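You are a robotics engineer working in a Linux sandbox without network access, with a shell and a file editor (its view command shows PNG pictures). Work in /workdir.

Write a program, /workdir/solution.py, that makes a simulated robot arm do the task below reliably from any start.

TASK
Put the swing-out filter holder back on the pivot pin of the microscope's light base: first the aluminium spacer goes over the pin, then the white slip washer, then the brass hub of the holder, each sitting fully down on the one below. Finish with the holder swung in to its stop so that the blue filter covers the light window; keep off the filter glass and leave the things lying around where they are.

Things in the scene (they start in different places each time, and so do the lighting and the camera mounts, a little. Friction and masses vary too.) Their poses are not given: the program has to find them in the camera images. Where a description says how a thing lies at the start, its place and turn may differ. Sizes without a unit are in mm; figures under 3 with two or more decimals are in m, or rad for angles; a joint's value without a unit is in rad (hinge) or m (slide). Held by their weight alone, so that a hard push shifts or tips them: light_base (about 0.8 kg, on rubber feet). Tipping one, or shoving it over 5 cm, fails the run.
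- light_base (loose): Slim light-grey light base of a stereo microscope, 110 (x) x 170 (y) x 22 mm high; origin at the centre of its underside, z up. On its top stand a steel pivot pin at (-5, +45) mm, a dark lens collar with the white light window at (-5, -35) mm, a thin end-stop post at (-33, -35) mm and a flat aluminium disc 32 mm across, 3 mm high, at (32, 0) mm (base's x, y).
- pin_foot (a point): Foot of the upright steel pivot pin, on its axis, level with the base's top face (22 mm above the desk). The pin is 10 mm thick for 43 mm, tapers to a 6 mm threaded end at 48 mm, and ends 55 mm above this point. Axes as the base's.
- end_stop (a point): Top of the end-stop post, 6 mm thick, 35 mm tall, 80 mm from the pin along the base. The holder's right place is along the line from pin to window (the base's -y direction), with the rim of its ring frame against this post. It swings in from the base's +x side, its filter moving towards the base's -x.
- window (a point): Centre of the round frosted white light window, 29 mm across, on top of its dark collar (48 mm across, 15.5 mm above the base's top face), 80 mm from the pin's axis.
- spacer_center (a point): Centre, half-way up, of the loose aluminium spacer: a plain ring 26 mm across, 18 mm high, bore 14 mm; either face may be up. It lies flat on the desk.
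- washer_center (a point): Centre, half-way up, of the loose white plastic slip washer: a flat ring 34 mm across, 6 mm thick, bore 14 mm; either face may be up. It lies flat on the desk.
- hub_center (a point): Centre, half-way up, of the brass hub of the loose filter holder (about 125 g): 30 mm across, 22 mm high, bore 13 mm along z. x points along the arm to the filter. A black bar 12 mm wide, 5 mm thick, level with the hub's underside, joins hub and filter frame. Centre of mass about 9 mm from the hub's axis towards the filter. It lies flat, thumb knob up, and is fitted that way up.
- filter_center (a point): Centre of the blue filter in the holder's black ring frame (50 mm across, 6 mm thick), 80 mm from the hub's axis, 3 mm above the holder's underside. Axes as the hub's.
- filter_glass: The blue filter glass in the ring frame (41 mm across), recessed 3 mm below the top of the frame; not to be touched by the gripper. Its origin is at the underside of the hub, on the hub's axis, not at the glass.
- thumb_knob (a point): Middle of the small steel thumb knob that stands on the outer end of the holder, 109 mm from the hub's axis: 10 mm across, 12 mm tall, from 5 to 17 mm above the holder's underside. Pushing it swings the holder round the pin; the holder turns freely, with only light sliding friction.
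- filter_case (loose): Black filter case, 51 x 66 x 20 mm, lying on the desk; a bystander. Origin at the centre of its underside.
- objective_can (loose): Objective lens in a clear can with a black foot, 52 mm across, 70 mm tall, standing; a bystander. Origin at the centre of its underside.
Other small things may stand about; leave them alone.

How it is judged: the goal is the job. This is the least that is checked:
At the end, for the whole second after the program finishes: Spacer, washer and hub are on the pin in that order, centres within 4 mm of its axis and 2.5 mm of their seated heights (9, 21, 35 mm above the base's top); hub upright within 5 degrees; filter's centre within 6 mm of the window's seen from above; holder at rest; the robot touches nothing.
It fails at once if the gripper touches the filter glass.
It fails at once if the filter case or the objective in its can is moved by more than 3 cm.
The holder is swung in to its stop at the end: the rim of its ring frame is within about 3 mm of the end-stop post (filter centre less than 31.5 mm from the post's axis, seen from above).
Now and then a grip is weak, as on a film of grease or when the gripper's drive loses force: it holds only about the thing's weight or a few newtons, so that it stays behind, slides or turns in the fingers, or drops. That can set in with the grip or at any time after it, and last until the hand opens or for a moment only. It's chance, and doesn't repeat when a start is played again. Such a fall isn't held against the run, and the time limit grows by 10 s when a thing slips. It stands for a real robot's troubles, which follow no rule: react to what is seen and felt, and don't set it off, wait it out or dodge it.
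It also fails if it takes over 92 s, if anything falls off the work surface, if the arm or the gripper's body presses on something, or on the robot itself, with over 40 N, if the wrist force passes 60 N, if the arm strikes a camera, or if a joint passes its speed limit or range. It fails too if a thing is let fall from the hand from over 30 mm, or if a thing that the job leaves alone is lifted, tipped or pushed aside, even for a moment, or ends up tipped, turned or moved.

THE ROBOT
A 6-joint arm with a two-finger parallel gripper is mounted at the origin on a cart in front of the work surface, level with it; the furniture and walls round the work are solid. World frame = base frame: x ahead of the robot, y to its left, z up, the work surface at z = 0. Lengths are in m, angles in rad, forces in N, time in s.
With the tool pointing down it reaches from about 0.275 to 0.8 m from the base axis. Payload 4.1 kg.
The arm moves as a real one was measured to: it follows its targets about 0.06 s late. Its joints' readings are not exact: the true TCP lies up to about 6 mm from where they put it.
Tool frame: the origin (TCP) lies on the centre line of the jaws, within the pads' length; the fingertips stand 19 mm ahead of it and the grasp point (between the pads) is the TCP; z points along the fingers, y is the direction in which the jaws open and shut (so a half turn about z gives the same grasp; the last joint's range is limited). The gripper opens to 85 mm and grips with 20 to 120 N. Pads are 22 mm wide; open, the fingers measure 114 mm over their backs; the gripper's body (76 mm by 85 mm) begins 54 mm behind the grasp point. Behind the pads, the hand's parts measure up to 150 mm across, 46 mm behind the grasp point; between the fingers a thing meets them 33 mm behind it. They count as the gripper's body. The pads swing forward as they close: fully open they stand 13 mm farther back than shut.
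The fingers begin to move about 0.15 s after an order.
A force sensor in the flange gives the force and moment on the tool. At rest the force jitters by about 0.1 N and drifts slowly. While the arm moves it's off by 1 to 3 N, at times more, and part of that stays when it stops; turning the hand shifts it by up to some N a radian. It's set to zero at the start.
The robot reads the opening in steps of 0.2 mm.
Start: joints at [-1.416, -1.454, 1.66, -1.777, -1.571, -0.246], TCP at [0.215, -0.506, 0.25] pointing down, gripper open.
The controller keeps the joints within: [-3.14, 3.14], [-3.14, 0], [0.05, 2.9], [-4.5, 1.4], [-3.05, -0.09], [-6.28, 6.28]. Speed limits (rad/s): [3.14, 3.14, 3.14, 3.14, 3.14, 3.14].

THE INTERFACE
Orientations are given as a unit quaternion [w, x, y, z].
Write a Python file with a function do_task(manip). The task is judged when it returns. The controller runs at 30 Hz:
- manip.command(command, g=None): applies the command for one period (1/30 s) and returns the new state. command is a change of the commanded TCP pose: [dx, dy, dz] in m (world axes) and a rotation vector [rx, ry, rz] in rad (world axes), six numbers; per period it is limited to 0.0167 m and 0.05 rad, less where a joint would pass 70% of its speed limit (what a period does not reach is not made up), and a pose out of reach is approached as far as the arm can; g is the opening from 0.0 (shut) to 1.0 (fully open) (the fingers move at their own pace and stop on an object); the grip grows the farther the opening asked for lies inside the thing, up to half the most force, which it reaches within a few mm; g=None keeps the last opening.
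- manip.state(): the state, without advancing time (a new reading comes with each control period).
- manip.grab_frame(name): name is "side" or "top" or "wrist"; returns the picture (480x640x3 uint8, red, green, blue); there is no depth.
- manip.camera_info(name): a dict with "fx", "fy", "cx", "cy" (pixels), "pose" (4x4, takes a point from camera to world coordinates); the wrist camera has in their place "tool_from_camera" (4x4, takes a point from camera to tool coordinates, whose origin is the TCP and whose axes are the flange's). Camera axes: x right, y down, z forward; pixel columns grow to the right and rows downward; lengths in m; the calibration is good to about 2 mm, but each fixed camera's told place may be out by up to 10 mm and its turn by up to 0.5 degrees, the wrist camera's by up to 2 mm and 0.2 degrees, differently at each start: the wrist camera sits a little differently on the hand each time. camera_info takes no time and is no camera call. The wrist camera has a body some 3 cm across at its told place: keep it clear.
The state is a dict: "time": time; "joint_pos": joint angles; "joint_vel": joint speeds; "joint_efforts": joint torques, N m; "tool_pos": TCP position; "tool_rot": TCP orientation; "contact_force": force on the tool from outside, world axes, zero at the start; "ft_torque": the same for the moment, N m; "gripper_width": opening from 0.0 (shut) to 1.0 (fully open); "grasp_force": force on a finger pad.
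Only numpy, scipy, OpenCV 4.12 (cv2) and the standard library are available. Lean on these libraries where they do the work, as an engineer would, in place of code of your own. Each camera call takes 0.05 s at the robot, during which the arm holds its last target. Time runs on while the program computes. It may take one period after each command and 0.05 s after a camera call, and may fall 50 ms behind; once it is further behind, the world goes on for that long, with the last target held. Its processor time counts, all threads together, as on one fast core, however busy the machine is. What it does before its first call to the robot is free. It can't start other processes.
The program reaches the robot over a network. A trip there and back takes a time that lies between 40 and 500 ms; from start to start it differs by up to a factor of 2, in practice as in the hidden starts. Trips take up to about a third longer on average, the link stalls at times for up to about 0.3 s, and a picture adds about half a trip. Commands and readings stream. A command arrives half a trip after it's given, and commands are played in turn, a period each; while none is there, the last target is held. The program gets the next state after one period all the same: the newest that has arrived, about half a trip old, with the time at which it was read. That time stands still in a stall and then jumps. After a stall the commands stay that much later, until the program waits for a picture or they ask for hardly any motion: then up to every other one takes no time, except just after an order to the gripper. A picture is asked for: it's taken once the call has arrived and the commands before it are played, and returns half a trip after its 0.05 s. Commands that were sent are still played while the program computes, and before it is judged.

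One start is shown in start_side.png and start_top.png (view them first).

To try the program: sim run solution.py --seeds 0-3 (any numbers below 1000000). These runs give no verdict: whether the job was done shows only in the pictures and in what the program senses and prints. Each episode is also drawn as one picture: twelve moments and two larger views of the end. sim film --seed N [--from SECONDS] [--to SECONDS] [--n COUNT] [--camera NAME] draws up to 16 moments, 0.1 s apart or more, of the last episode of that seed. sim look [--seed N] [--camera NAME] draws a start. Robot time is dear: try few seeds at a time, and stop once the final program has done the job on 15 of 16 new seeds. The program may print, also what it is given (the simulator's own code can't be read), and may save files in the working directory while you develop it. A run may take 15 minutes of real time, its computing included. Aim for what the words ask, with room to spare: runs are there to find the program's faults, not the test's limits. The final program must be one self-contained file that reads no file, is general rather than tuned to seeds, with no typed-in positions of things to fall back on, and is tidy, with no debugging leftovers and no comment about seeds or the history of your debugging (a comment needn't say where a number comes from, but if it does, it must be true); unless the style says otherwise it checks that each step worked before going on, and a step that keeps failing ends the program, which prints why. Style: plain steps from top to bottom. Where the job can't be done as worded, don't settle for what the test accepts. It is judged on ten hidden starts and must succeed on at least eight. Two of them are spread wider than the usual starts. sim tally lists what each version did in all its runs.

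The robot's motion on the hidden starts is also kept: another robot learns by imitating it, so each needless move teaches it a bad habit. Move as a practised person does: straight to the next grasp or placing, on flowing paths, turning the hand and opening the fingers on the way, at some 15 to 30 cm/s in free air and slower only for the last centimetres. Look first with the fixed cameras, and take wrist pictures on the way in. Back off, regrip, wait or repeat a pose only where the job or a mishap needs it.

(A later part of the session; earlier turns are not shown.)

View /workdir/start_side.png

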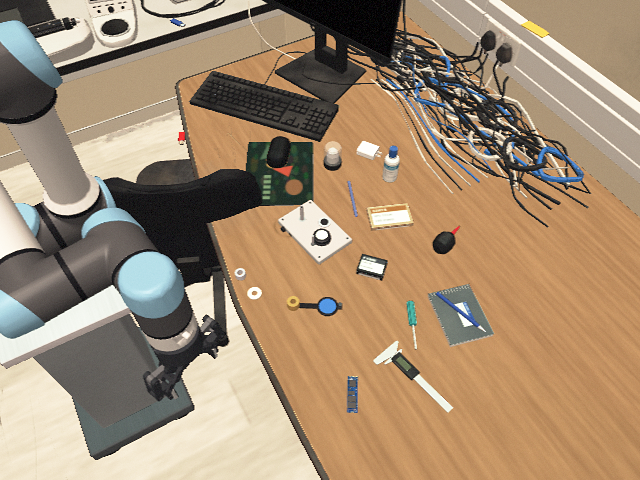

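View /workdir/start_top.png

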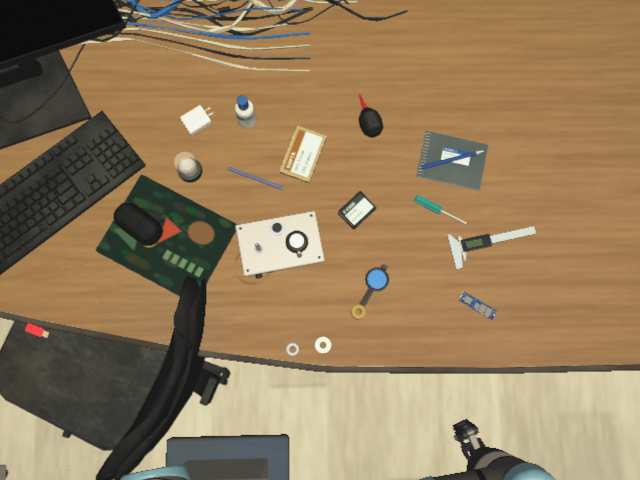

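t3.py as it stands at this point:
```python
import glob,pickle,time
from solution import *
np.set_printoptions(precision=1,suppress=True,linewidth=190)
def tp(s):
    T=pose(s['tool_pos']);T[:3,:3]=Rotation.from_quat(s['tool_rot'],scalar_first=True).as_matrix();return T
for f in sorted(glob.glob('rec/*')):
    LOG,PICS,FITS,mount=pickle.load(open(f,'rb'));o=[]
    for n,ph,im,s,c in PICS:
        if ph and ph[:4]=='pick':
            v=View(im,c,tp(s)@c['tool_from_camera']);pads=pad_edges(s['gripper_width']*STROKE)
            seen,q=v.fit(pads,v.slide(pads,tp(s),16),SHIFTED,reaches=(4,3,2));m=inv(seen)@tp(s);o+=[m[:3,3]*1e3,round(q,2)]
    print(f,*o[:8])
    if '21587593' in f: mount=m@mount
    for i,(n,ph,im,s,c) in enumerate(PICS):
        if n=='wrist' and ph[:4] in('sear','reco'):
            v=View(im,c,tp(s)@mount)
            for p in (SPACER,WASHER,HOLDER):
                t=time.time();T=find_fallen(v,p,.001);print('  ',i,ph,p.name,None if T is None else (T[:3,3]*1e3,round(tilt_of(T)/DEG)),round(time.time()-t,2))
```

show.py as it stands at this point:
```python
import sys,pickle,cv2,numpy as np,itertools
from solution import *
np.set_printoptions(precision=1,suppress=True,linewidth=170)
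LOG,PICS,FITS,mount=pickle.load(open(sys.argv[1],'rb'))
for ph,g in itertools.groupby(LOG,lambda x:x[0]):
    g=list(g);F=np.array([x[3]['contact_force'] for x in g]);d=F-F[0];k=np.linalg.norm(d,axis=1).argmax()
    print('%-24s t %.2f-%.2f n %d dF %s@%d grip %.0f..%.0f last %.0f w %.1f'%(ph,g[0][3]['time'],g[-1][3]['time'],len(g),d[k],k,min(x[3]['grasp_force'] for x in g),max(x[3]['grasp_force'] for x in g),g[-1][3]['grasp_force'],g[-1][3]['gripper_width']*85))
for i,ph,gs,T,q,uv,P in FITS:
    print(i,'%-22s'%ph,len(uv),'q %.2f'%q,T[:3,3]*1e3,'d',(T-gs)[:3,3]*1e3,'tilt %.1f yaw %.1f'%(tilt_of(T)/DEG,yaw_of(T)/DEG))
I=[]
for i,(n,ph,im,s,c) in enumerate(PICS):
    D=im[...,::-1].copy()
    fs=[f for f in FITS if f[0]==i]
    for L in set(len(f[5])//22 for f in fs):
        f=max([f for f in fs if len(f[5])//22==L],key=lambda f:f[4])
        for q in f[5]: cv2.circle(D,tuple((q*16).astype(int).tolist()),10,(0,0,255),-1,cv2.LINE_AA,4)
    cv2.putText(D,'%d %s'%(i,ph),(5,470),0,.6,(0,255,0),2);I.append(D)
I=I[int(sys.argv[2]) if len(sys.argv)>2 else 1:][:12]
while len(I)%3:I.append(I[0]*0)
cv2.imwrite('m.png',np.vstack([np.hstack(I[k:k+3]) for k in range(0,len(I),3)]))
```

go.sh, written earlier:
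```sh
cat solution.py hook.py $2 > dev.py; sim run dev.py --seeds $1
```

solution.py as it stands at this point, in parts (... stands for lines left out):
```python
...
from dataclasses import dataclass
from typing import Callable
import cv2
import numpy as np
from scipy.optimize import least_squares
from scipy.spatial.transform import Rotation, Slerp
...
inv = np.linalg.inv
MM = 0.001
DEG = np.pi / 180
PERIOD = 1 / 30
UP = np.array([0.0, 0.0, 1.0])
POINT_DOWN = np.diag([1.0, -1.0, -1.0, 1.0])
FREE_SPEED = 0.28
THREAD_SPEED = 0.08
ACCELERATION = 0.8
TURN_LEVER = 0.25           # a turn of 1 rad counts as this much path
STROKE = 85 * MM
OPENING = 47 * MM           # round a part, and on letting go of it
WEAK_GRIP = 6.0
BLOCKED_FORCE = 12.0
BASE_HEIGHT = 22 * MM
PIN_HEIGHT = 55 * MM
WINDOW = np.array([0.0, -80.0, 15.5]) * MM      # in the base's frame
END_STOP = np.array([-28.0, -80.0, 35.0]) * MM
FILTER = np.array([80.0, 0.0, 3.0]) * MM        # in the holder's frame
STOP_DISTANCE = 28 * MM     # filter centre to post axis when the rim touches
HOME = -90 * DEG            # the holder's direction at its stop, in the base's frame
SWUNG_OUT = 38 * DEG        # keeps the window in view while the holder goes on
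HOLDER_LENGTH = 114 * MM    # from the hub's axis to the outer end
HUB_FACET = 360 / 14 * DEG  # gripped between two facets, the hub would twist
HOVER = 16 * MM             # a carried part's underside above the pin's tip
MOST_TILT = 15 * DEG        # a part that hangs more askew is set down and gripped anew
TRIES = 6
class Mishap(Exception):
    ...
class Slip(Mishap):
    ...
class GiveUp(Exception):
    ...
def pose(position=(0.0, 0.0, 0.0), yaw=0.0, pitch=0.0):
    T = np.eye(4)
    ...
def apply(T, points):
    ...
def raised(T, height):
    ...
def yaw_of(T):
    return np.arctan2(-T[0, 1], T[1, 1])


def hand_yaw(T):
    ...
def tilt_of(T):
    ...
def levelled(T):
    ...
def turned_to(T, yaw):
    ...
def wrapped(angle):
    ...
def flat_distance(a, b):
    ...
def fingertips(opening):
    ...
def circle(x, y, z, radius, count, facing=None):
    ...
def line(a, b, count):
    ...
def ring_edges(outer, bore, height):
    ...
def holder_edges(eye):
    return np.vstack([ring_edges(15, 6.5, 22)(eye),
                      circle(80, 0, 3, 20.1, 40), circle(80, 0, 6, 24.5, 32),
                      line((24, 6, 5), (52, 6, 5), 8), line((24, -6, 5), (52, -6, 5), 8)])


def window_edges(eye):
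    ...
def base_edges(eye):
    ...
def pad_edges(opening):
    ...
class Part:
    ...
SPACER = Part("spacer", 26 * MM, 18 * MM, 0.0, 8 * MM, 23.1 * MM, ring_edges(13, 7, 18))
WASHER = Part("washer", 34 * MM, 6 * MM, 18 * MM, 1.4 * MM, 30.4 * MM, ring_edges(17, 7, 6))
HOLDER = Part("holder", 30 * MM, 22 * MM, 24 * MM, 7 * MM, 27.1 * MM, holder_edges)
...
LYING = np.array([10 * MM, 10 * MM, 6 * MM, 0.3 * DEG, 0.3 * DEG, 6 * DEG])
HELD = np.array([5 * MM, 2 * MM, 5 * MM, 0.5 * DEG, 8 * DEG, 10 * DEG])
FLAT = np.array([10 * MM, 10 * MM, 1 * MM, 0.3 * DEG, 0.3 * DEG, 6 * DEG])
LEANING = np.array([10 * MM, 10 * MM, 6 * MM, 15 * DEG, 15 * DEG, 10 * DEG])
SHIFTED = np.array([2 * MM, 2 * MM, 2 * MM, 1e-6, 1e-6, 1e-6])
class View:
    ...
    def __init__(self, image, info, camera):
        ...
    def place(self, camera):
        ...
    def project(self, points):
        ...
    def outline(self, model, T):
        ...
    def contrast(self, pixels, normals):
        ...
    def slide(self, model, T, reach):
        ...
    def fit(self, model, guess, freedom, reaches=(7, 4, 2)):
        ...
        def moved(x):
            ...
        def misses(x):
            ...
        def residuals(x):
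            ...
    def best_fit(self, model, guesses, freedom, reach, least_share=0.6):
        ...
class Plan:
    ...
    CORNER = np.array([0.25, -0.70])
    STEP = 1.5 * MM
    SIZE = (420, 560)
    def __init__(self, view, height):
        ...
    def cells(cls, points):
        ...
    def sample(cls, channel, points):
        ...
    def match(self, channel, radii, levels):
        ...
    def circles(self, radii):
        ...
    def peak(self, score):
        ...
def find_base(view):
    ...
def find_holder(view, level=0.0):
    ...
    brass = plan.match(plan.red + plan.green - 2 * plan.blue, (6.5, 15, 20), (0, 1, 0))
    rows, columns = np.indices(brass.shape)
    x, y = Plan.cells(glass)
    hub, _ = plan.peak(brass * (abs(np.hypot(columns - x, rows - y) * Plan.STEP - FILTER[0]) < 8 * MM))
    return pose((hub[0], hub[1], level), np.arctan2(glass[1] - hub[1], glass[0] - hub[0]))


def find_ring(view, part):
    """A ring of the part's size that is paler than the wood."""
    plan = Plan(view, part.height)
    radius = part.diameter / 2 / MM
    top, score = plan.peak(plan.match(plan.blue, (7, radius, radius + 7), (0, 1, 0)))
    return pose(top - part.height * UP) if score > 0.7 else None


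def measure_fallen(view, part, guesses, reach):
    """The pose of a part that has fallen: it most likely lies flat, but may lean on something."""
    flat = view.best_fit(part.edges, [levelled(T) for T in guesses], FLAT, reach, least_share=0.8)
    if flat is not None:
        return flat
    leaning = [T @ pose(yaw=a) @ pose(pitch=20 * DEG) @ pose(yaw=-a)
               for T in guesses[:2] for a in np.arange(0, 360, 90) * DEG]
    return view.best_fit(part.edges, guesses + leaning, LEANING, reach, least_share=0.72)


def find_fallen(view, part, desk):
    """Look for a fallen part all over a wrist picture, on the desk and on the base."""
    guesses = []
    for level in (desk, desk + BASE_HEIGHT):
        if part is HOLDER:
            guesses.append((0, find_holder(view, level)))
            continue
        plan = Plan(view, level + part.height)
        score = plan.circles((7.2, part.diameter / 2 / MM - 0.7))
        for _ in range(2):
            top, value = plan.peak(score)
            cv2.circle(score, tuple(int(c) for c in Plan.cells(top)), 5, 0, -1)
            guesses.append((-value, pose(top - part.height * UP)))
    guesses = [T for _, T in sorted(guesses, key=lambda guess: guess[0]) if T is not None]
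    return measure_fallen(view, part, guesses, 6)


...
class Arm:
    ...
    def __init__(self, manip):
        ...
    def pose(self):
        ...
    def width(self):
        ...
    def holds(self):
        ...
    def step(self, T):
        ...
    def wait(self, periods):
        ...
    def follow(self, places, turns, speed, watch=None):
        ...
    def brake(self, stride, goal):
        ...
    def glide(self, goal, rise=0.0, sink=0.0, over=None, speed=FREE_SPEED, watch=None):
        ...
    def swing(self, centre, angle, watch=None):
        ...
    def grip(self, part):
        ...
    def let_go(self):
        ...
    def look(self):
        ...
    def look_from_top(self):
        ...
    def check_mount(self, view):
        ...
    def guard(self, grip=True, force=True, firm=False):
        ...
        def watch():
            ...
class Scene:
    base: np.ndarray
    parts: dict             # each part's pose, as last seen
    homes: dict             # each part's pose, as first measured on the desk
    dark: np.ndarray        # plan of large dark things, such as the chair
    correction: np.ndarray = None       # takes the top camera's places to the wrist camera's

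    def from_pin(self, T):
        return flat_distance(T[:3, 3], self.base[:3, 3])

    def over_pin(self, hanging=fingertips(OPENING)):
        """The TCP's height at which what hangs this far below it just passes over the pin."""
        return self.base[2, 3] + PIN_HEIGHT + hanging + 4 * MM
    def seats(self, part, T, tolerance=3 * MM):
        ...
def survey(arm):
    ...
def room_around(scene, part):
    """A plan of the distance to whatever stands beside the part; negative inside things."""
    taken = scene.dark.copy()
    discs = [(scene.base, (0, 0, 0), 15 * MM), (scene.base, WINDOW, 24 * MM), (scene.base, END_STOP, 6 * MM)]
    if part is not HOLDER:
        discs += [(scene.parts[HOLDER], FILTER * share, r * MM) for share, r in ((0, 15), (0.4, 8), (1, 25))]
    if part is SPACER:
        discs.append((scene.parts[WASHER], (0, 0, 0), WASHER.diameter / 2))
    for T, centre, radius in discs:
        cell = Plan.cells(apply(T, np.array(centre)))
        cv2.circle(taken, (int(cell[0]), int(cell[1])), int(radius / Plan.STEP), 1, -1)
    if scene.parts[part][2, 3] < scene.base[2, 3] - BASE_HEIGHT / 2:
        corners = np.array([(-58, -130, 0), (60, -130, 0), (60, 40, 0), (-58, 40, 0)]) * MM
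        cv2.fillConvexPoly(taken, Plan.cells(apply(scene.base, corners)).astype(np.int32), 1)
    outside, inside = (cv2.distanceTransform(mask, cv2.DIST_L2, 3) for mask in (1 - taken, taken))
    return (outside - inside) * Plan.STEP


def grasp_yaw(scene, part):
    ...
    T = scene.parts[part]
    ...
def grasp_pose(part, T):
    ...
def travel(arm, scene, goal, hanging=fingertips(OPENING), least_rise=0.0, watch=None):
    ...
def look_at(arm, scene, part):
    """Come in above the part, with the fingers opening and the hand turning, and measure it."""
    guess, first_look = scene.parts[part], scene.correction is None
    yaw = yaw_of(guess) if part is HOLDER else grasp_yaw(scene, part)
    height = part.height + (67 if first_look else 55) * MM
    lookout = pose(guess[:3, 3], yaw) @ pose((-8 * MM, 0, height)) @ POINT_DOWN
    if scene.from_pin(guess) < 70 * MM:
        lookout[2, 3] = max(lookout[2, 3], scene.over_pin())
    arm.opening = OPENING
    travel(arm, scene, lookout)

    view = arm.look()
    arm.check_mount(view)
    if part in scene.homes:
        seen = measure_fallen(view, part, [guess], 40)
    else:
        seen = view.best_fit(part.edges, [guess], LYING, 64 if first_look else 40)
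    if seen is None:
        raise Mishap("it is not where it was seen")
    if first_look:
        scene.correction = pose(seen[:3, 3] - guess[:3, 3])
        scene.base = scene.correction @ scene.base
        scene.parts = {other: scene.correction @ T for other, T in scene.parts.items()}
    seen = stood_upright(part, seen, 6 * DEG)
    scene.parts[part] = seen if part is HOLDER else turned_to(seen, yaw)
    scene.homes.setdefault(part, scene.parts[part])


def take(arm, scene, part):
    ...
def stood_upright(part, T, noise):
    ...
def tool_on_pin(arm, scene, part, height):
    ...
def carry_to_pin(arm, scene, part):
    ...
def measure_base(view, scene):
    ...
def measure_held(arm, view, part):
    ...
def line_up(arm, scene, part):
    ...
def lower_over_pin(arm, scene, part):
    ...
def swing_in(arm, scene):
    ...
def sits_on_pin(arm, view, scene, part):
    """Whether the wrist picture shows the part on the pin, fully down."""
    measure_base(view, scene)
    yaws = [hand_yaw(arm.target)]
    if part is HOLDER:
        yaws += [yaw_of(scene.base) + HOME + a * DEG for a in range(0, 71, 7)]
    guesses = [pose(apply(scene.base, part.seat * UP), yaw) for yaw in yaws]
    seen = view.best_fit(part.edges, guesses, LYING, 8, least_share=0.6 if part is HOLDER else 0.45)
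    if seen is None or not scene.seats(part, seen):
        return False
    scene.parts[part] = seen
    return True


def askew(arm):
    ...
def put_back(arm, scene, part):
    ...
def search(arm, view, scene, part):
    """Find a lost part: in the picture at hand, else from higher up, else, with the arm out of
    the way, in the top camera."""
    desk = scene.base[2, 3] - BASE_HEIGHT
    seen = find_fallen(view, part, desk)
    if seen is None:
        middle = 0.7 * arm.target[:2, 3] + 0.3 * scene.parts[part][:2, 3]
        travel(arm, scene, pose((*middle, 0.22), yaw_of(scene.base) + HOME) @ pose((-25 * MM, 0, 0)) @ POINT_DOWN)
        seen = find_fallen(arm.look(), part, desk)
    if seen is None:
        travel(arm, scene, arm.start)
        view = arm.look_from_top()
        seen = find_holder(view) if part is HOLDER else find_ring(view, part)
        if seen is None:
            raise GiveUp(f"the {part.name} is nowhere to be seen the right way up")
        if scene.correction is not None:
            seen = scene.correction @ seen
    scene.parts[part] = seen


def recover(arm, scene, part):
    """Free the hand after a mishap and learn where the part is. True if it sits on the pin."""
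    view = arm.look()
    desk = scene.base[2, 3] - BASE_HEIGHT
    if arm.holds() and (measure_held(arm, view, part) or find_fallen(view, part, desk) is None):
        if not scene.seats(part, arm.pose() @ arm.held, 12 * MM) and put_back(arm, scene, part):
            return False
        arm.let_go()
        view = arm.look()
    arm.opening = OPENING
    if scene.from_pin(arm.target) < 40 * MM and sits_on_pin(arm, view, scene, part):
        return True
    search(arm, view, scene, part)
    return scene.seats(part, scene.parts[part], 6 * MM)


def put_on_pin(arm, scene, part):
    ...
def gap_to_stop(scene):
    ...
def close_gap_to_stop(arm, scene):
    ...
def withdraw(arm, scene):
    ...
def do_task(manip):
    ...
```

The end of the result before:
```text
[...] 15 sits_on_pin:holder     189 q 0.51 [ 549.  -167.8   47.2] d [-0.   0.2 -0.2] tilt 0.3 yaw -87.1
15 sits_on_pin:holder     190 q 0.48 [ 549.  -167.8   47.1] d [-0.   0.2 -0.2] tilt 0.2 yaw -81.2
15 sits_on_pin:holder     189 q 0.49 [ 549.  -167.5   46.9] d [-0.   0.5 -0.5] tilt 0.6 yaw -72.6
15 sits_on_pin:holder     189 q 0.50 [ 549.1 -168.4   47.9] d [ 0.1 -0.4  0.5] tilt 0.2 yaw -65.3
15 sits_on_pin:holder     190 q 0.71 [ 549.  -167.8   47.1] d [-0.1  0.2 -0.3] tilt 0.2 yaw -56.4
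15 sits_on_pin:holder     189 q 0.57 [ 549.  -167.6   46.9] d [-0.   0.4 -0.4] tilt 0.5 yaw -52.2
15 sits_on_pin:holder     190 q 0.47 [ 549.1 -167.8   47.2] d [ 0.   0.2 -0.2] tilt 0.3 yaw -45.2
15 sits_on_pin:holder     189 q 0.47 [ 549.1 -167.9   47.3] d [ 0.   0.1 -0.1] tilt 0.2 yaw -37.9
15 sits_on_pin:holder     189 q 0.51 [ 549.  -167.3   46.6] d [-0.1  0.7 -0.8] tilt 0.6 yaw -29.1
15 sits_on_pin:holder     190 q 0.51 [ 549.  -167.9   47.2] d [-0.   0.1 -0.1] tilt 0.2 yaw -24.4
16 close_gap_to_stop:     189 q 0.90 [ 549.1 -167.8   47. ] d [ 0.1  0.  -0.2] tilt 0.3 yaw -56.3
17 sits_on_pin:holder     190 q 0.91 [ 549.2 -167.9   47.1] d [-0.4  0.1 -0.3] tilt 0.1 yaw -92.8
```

```bash
cd /workdir; python3 - <<'E'
s=open('solution.py').read()
def rep(a,b):
    global s
    assert s.count(a)==1,(s.count(a),a); s=s.replace(a,b)
def between(a,b,new):
    global s
    i=s.index(a);j=s.index(b,i);s=s[:i]+new+s[j:]
rep("ring_edges(15, 6.5, 22)(eye),","ring_edges(15, 6.5, 22)(eye)[::2],")
between("def measure_fallen","def find_fallen","")
rep('''    """Look for a fallen part all over a wrist picture, on the desk and on the base."""''','''    """Look for a fallen part all over a wrist picture. It most likely lies flat, on the desk or
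    on the base, but may lean on something."""''')
rep("    return measure_fallen(view, part, guesses, 6)\n",'''    flat = view.best_fit(part.edges, guesses, FLAT, 6, least_share=0.8)
    if flat is not None:
        return flat
    leaning = [T @ pose(yaw=a) @ pose(pitch=20 * DEG) @ pose(yaw=-a)
               for T in guesses[:2] for a in np.arange(0, 360, 90) * DEG]
    return view.best_fit(part.edges, guesses + leaning, LEANING, 12, least_share=0.72)
''')
rep("measure_fallen(view, part, [guess], 40)","find_fallen(view, part, scene.desk())")
rep("    def from_pin(self","    def desk(self):\n        return self.base[2, 3] - BASE_HEIGHT\n\n    def from_pin(self")
s=s.replace("    desk = scene.base[2, 3] - BASE_HEIGHT\n","").replace("part, desk)\n","part, scene.desk())\n").replace("find_fallen(view, part, desk) is","find_fallen(view, part, scene.desk()) is")
rep("scene.base[2, 3] - BASE_HEIGHT / 2","scene.desk() + BASE_HEIGHT / 2")
between("    yaws = [hand_yaw(arm.target)]","    if seen is None or not scene.seats",'''    seat = apply(scene.base, part.seat * UP)
    guess = pose(seat, filter_direction(view, seat) if part is HOLDER else 0.0)
    seen = view.best_fit(part.edges, [guess], LYING, 8, least_share=0.45)
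''')
rep("def find_ring(",'''def filter_direction(view, hub):
    """The direction, from a hub at a known place, in which the picture shows the blue filter."""
    plan = Plan(view, hub[2] + FILTER[2])
    yaws = np.arange(-180, 180, 0.5) * DEG
    glass = FILTER + circle(0, 0, 0, 18, 24)[:, :3] * MM
    points = hub + glass @ Rotation.from_euler("z", yaws[:, None]).as_matrix().transpose(0, 2, 1)
    blue = Plan.sample(np.clip(plan.blue - plan.red, 0, 40), points).mean(1)
    return np.angle(np.exp(1j * yaws[blue >= 0.95 * blue.max()]).sum())


def find_ring(''')
rep("middle = 0.7 * arm.target[:2, 3] + 0.3 * scene.parts[part][:2, 3]","middle = (arm.target[:2, 3] + scene.parts[part][:2, 3]) / 2")
rep("pose((*middle, 0.22), yaw_of(scene.base) + HOME) @ pose((-25 * MM, 0, 0)) @ POINT_DOWN","pose((*middle, 0.25), yaw_of(scene.base) + HOME) @ POINT_DOWN")
rep('''    return np.arctan2(-T[0, 1], T[1, 1])


def hand_yaw(T):
    return yaw_of(T @ POINT_DOWN)
''','''    return np.arctan2(-T[0, 1], T[1, 1])
''')
open('solution.py','w').write(s)
E
grep -n "hand_yaw\|measure_fallen\|desk" solution.py
cat > t3.py <<'E'
import glob,pickle,time
from solution import *
import types
np.set_printoptions(precision=1,suppress=True,linewidth=190)
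def tp(s):
    T=pose(s['tool_pos']);T[:3,:3]=Rotation.from_quat(s['tool_rot'],scalar_first=True).as_matrix();return T
for f in sorted(glob.glob('rec/*')):
    LOG,PICS,FITS,mount=pickle.load(open(f,'rb'))
    for i,(n,ph,im,s,c) in enumerate(PICS):
        if ph and 'holder' in ph and ph[:4] in('pick','look'):
            v=View(im,c,tp(s)@mount);H,q=v.fit(holder_edges,max([x for x in FITS if x[0]==i and len(x[5])>100],key=lambda x:x[4])[3],LYING)
            p,uv,nn=v.outline(lambda e:circle(0,0,22,14.3,128),H);k=np.arange(-3,3,.1)
            d=k[v.contrast(uv[:,None]+nn[:,None]*k[:,None],nn).argmax(1)];print(' facets',np.abs(np.fft.rfft(d))[10:19].round(),round(q,2),find_fallen(v,HOLDER,.001) is not None)
        if ph=='sits_on_pin:holder':
            v=View(im,c,tp(s)@mount);B=[x[3] for x in FITS if len(x[5])==176 and x[0]<=i and x[4]>.6][-1]
            sc=Scene(levelled(B),{},{},None);t=time.time();ok=sits_on_pin(None,v,sc,HOLDER);t=time.time()-t
            print(f,i,ok,round(t,2),'dir %.1f fit %.1f base %.1f gap %.2f'%(filter_direction(v,apply(B,.024*UP))/DEG,yaw_of(sc.parts[HOLDER])/DEG,yaw_of(sc.base)/DEG-90,gap_to_stop(sc)/MM),v.fit(holder_edges,sc.parts[HOLDER],LYING)[1])
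E
python3 t3.py
```

```text
275:    """The desk within the arm's reach as seen from straight above, for things at one height."""
370:def find_fallen(view, part, desk):
371:    """Look for a fallen part all over a wrist picture. It most likely lies flat, on the desk or
374:    for level in (desk, desk + BASE_HEIGHT):
535:    homes: dict             # each part's pose, as first measured on the desk
539:    def desk(self):
578:    if scene.parts[part][2, 3] < scene.desk() + BASE_HEIGHT / 2:
632:        seen = find_fallen(view, part, scene.desk())
751:    about its outer end, which meets the desk first and levels it."""
772:    seen = find_fallen(view, part, scene.desk())
776:        seen = find_fallen(arm.look(), part, scene.desk())
791:    if arm.holds() and (measure_held(arm, view, part) or find_fallen(view, part, scene.desk()) is None):
 facets [ 3.  2.  1.  1. 22.  2.  2.  1.  3.] 0.97 True
rec/21548627.pkl 9 True 0.04 dir -105.8 fit -105.6 base -105.5 gap 1.21 0.935251798561151
 facets [ 2.  2.  2.  5. 16.  2.  2.  1.  3.] 0.94 True
rec/21554091.pkl 9 True 0.04 dir -97.8 fit -97.8 base -97.7 gap 1.31 0.9064748201438849
 facets [ 1.  5.  2.  3. 19.  3.  1.  4.  2.] 0.97 True
rec/21554574.pkl 9 True 0.05 dir -86.2 fit -86.2 base -86.1 gap 1.31 0.9280575539568345
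 facets [ 1.  1.  2.  3. 19.  2.  2.  2.  0.] 0.96 True
rec/21554714.pkl 9 True 0.03 dir -103.2 fit -103.1 base -103.0 gap 1.32 0.9064748201438849
 facets [ 2.  2.  3.  1. 18.  1.  1.  2.  3.] 0.97 True
rec/21555953.pkl 12 True 0.04 dir -103.2 fit -103.4 base -103.2 gap 1.21 0.920863309352518
 facets [ 0.  2.  5.  1. 15.  3.  0.  2.  1.] 0.94 True
 facets [ 2.  3.  2.  2. 14.  2.  2.  3.  1.] 0.97 True
 facets [ 4.  4.  3.  1. 20.  3.  1.  3.  2.] 0.97 True
 facets [ 2.  1.  4.  3. 16.  2.  2.  4.  3.] 0.97 True
```

```bash
cd /workdir; ls rec > before; sh go.sh 7-10; for f in $(ls rec | grep -vxFf before); do echo $f; python3 show.py rec/$f | grep -v '^line_up\|^withd\|^carry\|^look' | awk '!s[$1 $2 $3 $5]++'; done
```

```text
seed 7: ran (21.18 s, 0.09 s of it while the program computed)
  peaks (forces smoothed over 0.04 s; joint_speed as a share of its limit): {'wrist_N': 6.14, 'joint_speed': 0.25}
  printed:
    Done: spacer, washer and holder are on the pin, the holder at its stop.
    mount [-1.1  0.7  0.2] True gap 0.98 t 19.8
    rec/21621278.pkl
seed 8: ran (22.68 s, 0.1 s of it while the program computed)
  peaks (forces smoothed over 0.04 s; joint_speed as a share of its limit): {'wrist_N': 5.24, 'joint_speed': 0.29}
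  printed:
    Done: spacer, washer and holder are on the pin, the holder at its stop.
    mount [-0.7  0.9  0.2] True gap 1.20 t 21.3
    rec/21621819.pkl
seed 9: ran (21.2 s, 0.08 s of it while the program computed)
  peaks (forces smoothed over 0.04 s; joint_speed as a share of its limit): {'wrist_N': 7.31, 'joint_speed': 0.26}
  printed:
    Done: spacer, washer and holder are on the pin, the holder at its stop.
    mount [-1.1 -0.7 -0.1] True gap 0.81 t 19.8
    rec/21621735.pkl
seed 10: ran (21.43 s, 0.12 s of it while the program computed)
  peaks (forces smoothed over 0.04 s; joint_speed as a share of its limit): {'wrist_N': 4.2, 'joint_speed': 0.28}
  printed:
    Done: spacer, washer and holder are on the pin, the holder at its stop.
    mount [ 0.3  1.5 -1.8] True gap 0.87 t 20.1
    rec/21621851.pkl
seed 7 drawn, picture: /workdir/pics/film_16_7.png
seed 8 drawn, picture: /workdir/pics/film_16_8.png
seed 9 drawn, picture: /workdir/pics/film_16_9.png
seed 10 drawn, picture: /workdir/pics/film_16_10.png
4 run
21621278.pkl
take:spacer              t 2.53-3.60 n 33 dF [-1.4  1.1  6.3]@32 grip 0..37 last 37 w 24.0
lower_over_pin:spacer    t 5.24-6.64 n 43 dF [ 0.4 -0.1  1.1]@41 grip 0..38 last 0 w 35.9
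take:washer              t 8.22-9.12 n 28 dF [-1.6  1.7  8.3]@27 grip 0..31 last 31 w 31.5
lower_over_pin:washer    t 10.57-11.68 n 34 dF [ 1.   0.9 -0.1]@13 grip 30..30 last 30 w 31.0
take:holder              t 13.72-14.72 n 31 dF [ 0.  -0.5 -1.3]@19 grip 0..29 last 29 w 27.9
lower_over_pin:holder    t 16.73-17.49 n 24 dF [ 0.3 -0.4 -1.5]@23 grip 32..32 last 32 w 27.7
swing_in:                t 17.52-19.02 n 46 dF [ 3.2 -1.   1.4]@42 grip 0..32 last 0 w 39.7
1 look_at:spacer         44 q 1.00 [ 402.4 -201.    85.1] d [ 0.1 -0.3  0.2] tilt 0.0 yaw 101.0
1 look_at:spacer         102 q 1.00 [ 405.1 -203.7    0.8] d [0.3 0.  0.8] tilt 0.3 yaw 0.0
2 line_up:spacer         102 q 0.97 [ 581.8 -209.    92.8] d [-0.2  0.8 -0.9] tilt 0.6 yaw -78.9
2 line_up:spacer         176 q 0.94 [ 581.5 -209.    23.7] d [-0.3  0.1  1. ] tilt 0.2 yaw 12.9
3 sits_on_pin:spacer     176 q 0.77 [ 581.7 -209.2   23.2] d [ 0.2 -0.2 -0.5] tilt 0.1 yaw 12.9
3 sits_on_pin:spacer     102 q 0.80 [ 581.3 -208.5   22.4] d [-0.4  0.7 -0.8] tilt 0.4 yaw 0.0
4 look_at:washer         88 q 1.00 [ 474.1 -268.4    1.9] d [-0.  -0.2  1.1] tilt 0.1 yaw 0.0
5 line_up:washer         88 q 0.94 [ 581.5 -208.6   92.1] d [-0.3  1.3 -2.1] tilt 1.1 yaw -76.7
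5 line_up:washer         176 q 0.91 [ 581.6 -209.1   23.6] d [-0.1  0.2  0.4] tilt 0.2 yaw 12.9
6 sits_on_pin:washer     176 q 0.77 [ 581.6 -209.3   23.4] d [ 0.1 -0.2 -0.2] tilt 0.1 yaw 12.9
6 sits_on_pin:washer     88 q 0.85 [ 581.5 -209.    40.9] d [-0.1  0.2 -0.5] tilt 0.1 yaw 0.0
7 look_at:holder         139 q 0.97 [ 462.4 -369.     0.6] d [-0.6 -0.4 -0.1] tilt 0.0 yaw -86.3
8 line_up:holder         139 q 0.96 [ 581.7 -209.2   93.9] d [ 0.1 -0.  -0.3] tilt 0.2 yaw -39.1
8 line_up:holder         176 q 0.70 [ 581.6 -209.2   23.5] d [-0.   0.1  0.1] tilt 0.5 yaw 12.8
9 sits_on_pin:holder     176 q 0.74 [ 581.7 -209.1   23.4] d [ 0.   0.1 -0. ] tilt 0.3 yaw 12.9
9 sits_on_pin:holder     139 q 0.94 [ 581.7 -209.1   47. ] d [ 0.1 -0.  -0.5] tilt 0.1 yaw -76.5
21621735.pkl
take:spacer              t 2.67-3.74 n 33 dF [1.  1.4 0.9]@7 grip 0..0 last 0 w 25.1
lower_over_pin:spacer    t 5.24-6.61 n 42 dF [ 0.4 -1.3  0.1]@14 grip 0..30 last 0 w 35.7
take:washer              t 8.47-9.33 n 27 dF [-0.3  0.6  3. ]@26 grip 0..5 last 5 w 33.9
lower_over_pin:washer    t 11.03-12.12 n 34 dF [-0.9 -0.2 -0.9]@19 grip 0..27 last 0 w 41.7
take:holder              t 13.94-14.97 n 32 dF [-0.1  0.1  1.9]@31 grip 0..29 last 29 w 27.7
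lower_over_pin:holder    t 16.74-17.50 n 24 dF [-0.4  0.8 -1.7]@14 grip 31..31 last 31 w 27.7
swing_in:                t 17.53-19.03 n 46 dF [-0.5 -1.2  2.5]@45 grip 0..31 last 0 w 37.3
1 look_at:spacer         44 q 1.00 [ 447.8 -135.3   84.9] d [ 0.1 -0.3 -0.1] tilt 0.0 yaw 99.0
1 look_at:spacer         101 q 1.00 [ 440.6 -142.8    1. ] d [ 0.1 -0.4  1. ] tilt 0.1 yaw -0.0
2 line_up:spacer         102 q 0.98 [ 577.8 -159.1   92.9] d [-0.2  0.7 -1. ] tilt 0.6 yaw -80.7
2 line_up:spacer         176 q 0.95 [ 577.8 -158.9   24. ] d [-0.2  0.9  1. ] tilt 0.1 yaw 10.6
3 sits_on_pin:spacer     176 q 0.74 [ 578.  -158.9   23.5] d [ 0.2  0.1 -0.4] tilt 0.2 yaw 10.6
3 sits_on_pin:spacer     102 q 0.78 [ 577.8 -158.7   22.7] d [-0.2  0.2 -0.8] tilt 0.3 yaw -0.0
4 look_at:washer         88 q 1.00 [ 393.3 -246.     2.3] d [ 0.4 -0.6  1.3] tilt 0.0 yaw 0.0
5 line_up:washer         88 q 0.93 [ 577.9 -158.    92. ] d [-0.3  1.6 -2.4] tilt 0.7 yaw -79.3
5 line_up:washer         176 q 0.90 [ 577.9 -158.9   23.8] d [-0.1 -0.1  0.3] tilt 0.2 yaw 10.6
6 sits_on_pin:washer     176 q 0.76 [ 578.  -158.9   23.6] d [ 0.1  0.  -0.2] tilt 0.1 yaw 10.6
6 sits_on_pin:washer     88 q 0.85 [ 577.9 -158.9   41.1] d [-0.1  0.  -0.5] tilt 0.1 yaw 0.0
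7 look_at:holder         139 q 0.97 [ 479.5 -309.9    1. ] d [-1.2 -0.5  0. ] tilt 0.1 yaw -71.6
8 line_up:holder         139 q 0.94 [ 577.9 -158.8   94. ] d [ 0.   0.1 -0.4] tilt 0.1 yaw -41.4
8 line_up:holder         176 q 0.66 [ 578.3 -158.9   23.8] d [0.4 0.  0.2] tilt 0.7 yaw 10.5
9 sits_on_pin:holder     176 q 0.73 [ 578.  -158.9   23.7] d [-0.3  0.  -0.2] tilt 0.2 yaw 10.6
9 sits_on_pin:holder     139 q 0.94 [ 578.4 -158.9   47.3] d [ 0.4 -0.  -0.3] tilt 0.0 yaw -79.1
21621819.pkl
take:spacer              t 2.67-3.71 n 32 dF [-0.9  0.8  8.4]@31 grip 0..35 last 35 w 24.2
lower_over_pin:spacer    t 5.36-6.73 n 42 dF [0.7 1.2 0.1]@29 grip 0..16 last 0 w 38.5
take:washer              t 8.64-9.52 n 27 dF [-0.1  0.1 -1.5]@17 grip 0..0 last 0 w 33.7
lower_over_pin:washer    t 11.47-12.57 n 34 dF [ 0.2 -0.4  1.3]@10 grip 0..28 last 0 w 43.0
take:holder              t 15.00-16.01 n 31 dF [-1.8  2.4 11. ]@30 grip 0..16 last 16 w 28.2
lower_over_pin:holder    t 18.23-19.00 n 24 dF [0.1 0.4 1.2]@4 grip 32..32 last 32 w 27.7
swing_in:                t 19.03-20.54 n 46 dF [-2.   2.7  2.1]@45 grip 0..32 last 0 w 40.9
1 look_at:spacer         44 q 1.00 [ 435.5 -228.1   85.2] d [0.2 0.  0.2] tilt 0.0 yaw 77.0
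1 look_at:spacer         102 q 1.00 [ 434.2 -225.9    0.6] d [ 0.  -0.6  0.6] tilt 0.2 yaw -0.0
2 line_up:spacer         102 q 0.97 [ 581.1 -111.7   93.2] d [-0.1  0.2 -0.3] tilt 0.7 yaw -103.3
2 line_up:spacer         176 q 0.97 [ 580.7 -109.9   23.6] d [-0.5  2.   1. ] tilt 0.1 yaw -11.6
3 sits_on_pin:spacer     176 q 0.74 [ 581.  -109.9   23.1] d [ 0.4 -0.  -0.4] tilt 0.1 yaw -11.6
3 sits_on_pin:spacer     102 q 0.83 [ 580.6 -109.    21.9] d [ 0.3  0.8 -1.2] tilt 0.4 yaw 0.1
4 look_at:washer         88 q 1.00 [ 496.1 -325.5    1.8] d [-0.5 -0.4  1.2] tilt 0.0 yaw -0.0
5 line_up:washer         88 q 0.95 [ 581.1 -109.    92. ] d [ 0.3  1.7 -2.1] tilt 1.4 yaw -101.9
5 line_up:washer         176 q 0.91 [ 580.7 -109.9   23.4] d [-0.3  0.1  0.3] tilt 0.1 yaw -11.6
6 sits_on_pin:washer     176 q 0.77 [ 581.  -110.    23.3] d [ 0.3 -0.1 -0.1] tilt 0.1 yaw -11.6
6 sits_on_pin:washer     88 q 0.89 [ 580.6 -110.1   40.8] d [-0.2  0.7 -0.5] tilt 0.2 yaw -0.0
7 look_at:holder         139 q 0.97 [ 449.6 -421.4    0.7] d [-1.  -0.2  0.1] tilt 0.1 yaw -62.7
8 line_up:holder         139 q 0.94 [ 580.9 -109.9   94. ] d [ 0.1 -0.1 -0.1] tilt 0.2 yaw -63.6
8 line_up:holder         176 q 0.72 [ 580.8 -110.1   23.5] d [-0.2 -0.2  0.2] tilt 0.6 yaw -11.6
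9 sits_on_pin:holder     176 q 0.77 [ 580.9 -110.    23.3] d [ 0.1  0.2 -0.2] tilt 0.2 yaw -11.6
9 sits_on_pin:holder     139 q 0.94 [ 580.7 -110.3   47.1] d [-0.1  0.3 -0.2] tilt 0.2 yaw -100.7
21621851.pkl
take:spacer              t 2.61-3.65 n 32 dF [-0.8  1.3  7.5]@31 grip 0..13 last 13 w 24.3
lower_over_pin:spacer    t 5.48-6.89 n 43 dF [ 0.2 -0.8 -1. ]@35 grip 16..29 last 16 w 24.3
take:washer              t 8.53-9.43 n 28 dF [-1.9  0.5  7.8]@27 grip 0..21 last 21 w 31.3
lower_over_pin:washer    t 10.90-12.03 n 35 dF [0.7 0.1 1.1]@7 grip 0..25 last 0 w 44.1
take:holder              t 14.03-15.07 n 32 dF [-0.   0.7 -1.9]@18 grip 0..28 last 28 w 27.7
lower_over_pin:holder    t 16.85-17.76 n 28 dF [ 1.1 -0.5  0.2]@17 grip 30..30 last 30 w 27.7
swing_in:                t 17.79-19.29 n 46 dF [0.1 0.9 2.2]@45 grip 0..30 last 0 w 40.9
1 look_at:spacer         44 q 0.91 [ 418.3 -204.7   83.1] d [ 0.4  1.  -1.8] tilt 0.0 yaw 77.0
1 look_at:spacer         102 q 1.00 [ 416.3 -214.9    1.4] d [-0.1 -0.1  1.4] tilt 0.1 yaw 0.0
2 line_up:spacer         102 q 0.96 [ 603.8 -194.9   93.2] d [-0.   0.5 -1.1] tilt 0.7 yaw -102.9
2 line_up:spacer         176 q 0.99 [ 604.4 -192.5   24.4] d [0.6 2.9 0.9] tilt 0.1 yaw -10.9
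3 sits_on_pin:spacer     176 q 0.77 [ 604.5 -192.5   24. ] d [ 0.1  0.  -0.4] tilt 0.2 yaw -10.9
3 sits_on_pin:spacer     102 q 0.83 [ 604.4 -191.8   22.4] d [-0.1  0.7 -1.5] tilt 0.3 yaw -0.1
4 look_at:washer         88 q 1.00 [ 489.4 -150.     2.5] d [ 0.3 -0.7  1. ] tilt 0.0 yaw -0.0
5 line_up:washer         88 q 0.92 [ 604.5 -191.9   93.3] d [ 0.2  1.4 -1.6] tilt 0.5 yaw -101.3
5 line_up:washer         176 q 0.93 [ 604.5 -192.5   24.3] d [-0.  -0.   0.4] tilt 0.1 yaw -11.0
6 sits_on_pin:washer     176 q 0.78 [ 604.4 -192.5   24.1] d [-0.  -0.1 -0.2] tilt 0.1 yaw -11.0
6 sits_on_pin:washer     88 q 0.84 [ 604.4 -192.3   41.7] d [ 0.   0.2 -0.5] tilt 0.1 yaw -0.0
7 look_at:holder         139 q 0.97 [ 476.6 -378.2    1.4] d [-1.4 -0.5  0. ] tilt 0.1 yaw -76.6
8 line_up:holder         139 q 0.96 [ 603.8 -191.4   93.7] d [-0.9  1.6 -1.3] tilt 4.2 yaw -62.9
8 line_up:holder         176 q 0.73 [ 604.7 -192.5   24.2] d [0.3 0.  0.1] tilt 0.5 yaw -11.0
9 sits_on_pin:holder     176 q 0.73 [ 604.4 -192.4   24.1] d [-0.3  0.1 -0.1] tilt 0.1 yaw -10.9
9 sits_on_pin:holder     139 q 0.95 [ 604.8 -192.4   47.8] d [ 0.3  0.  -0.3] tilt 0.1 yaw -100.5
```

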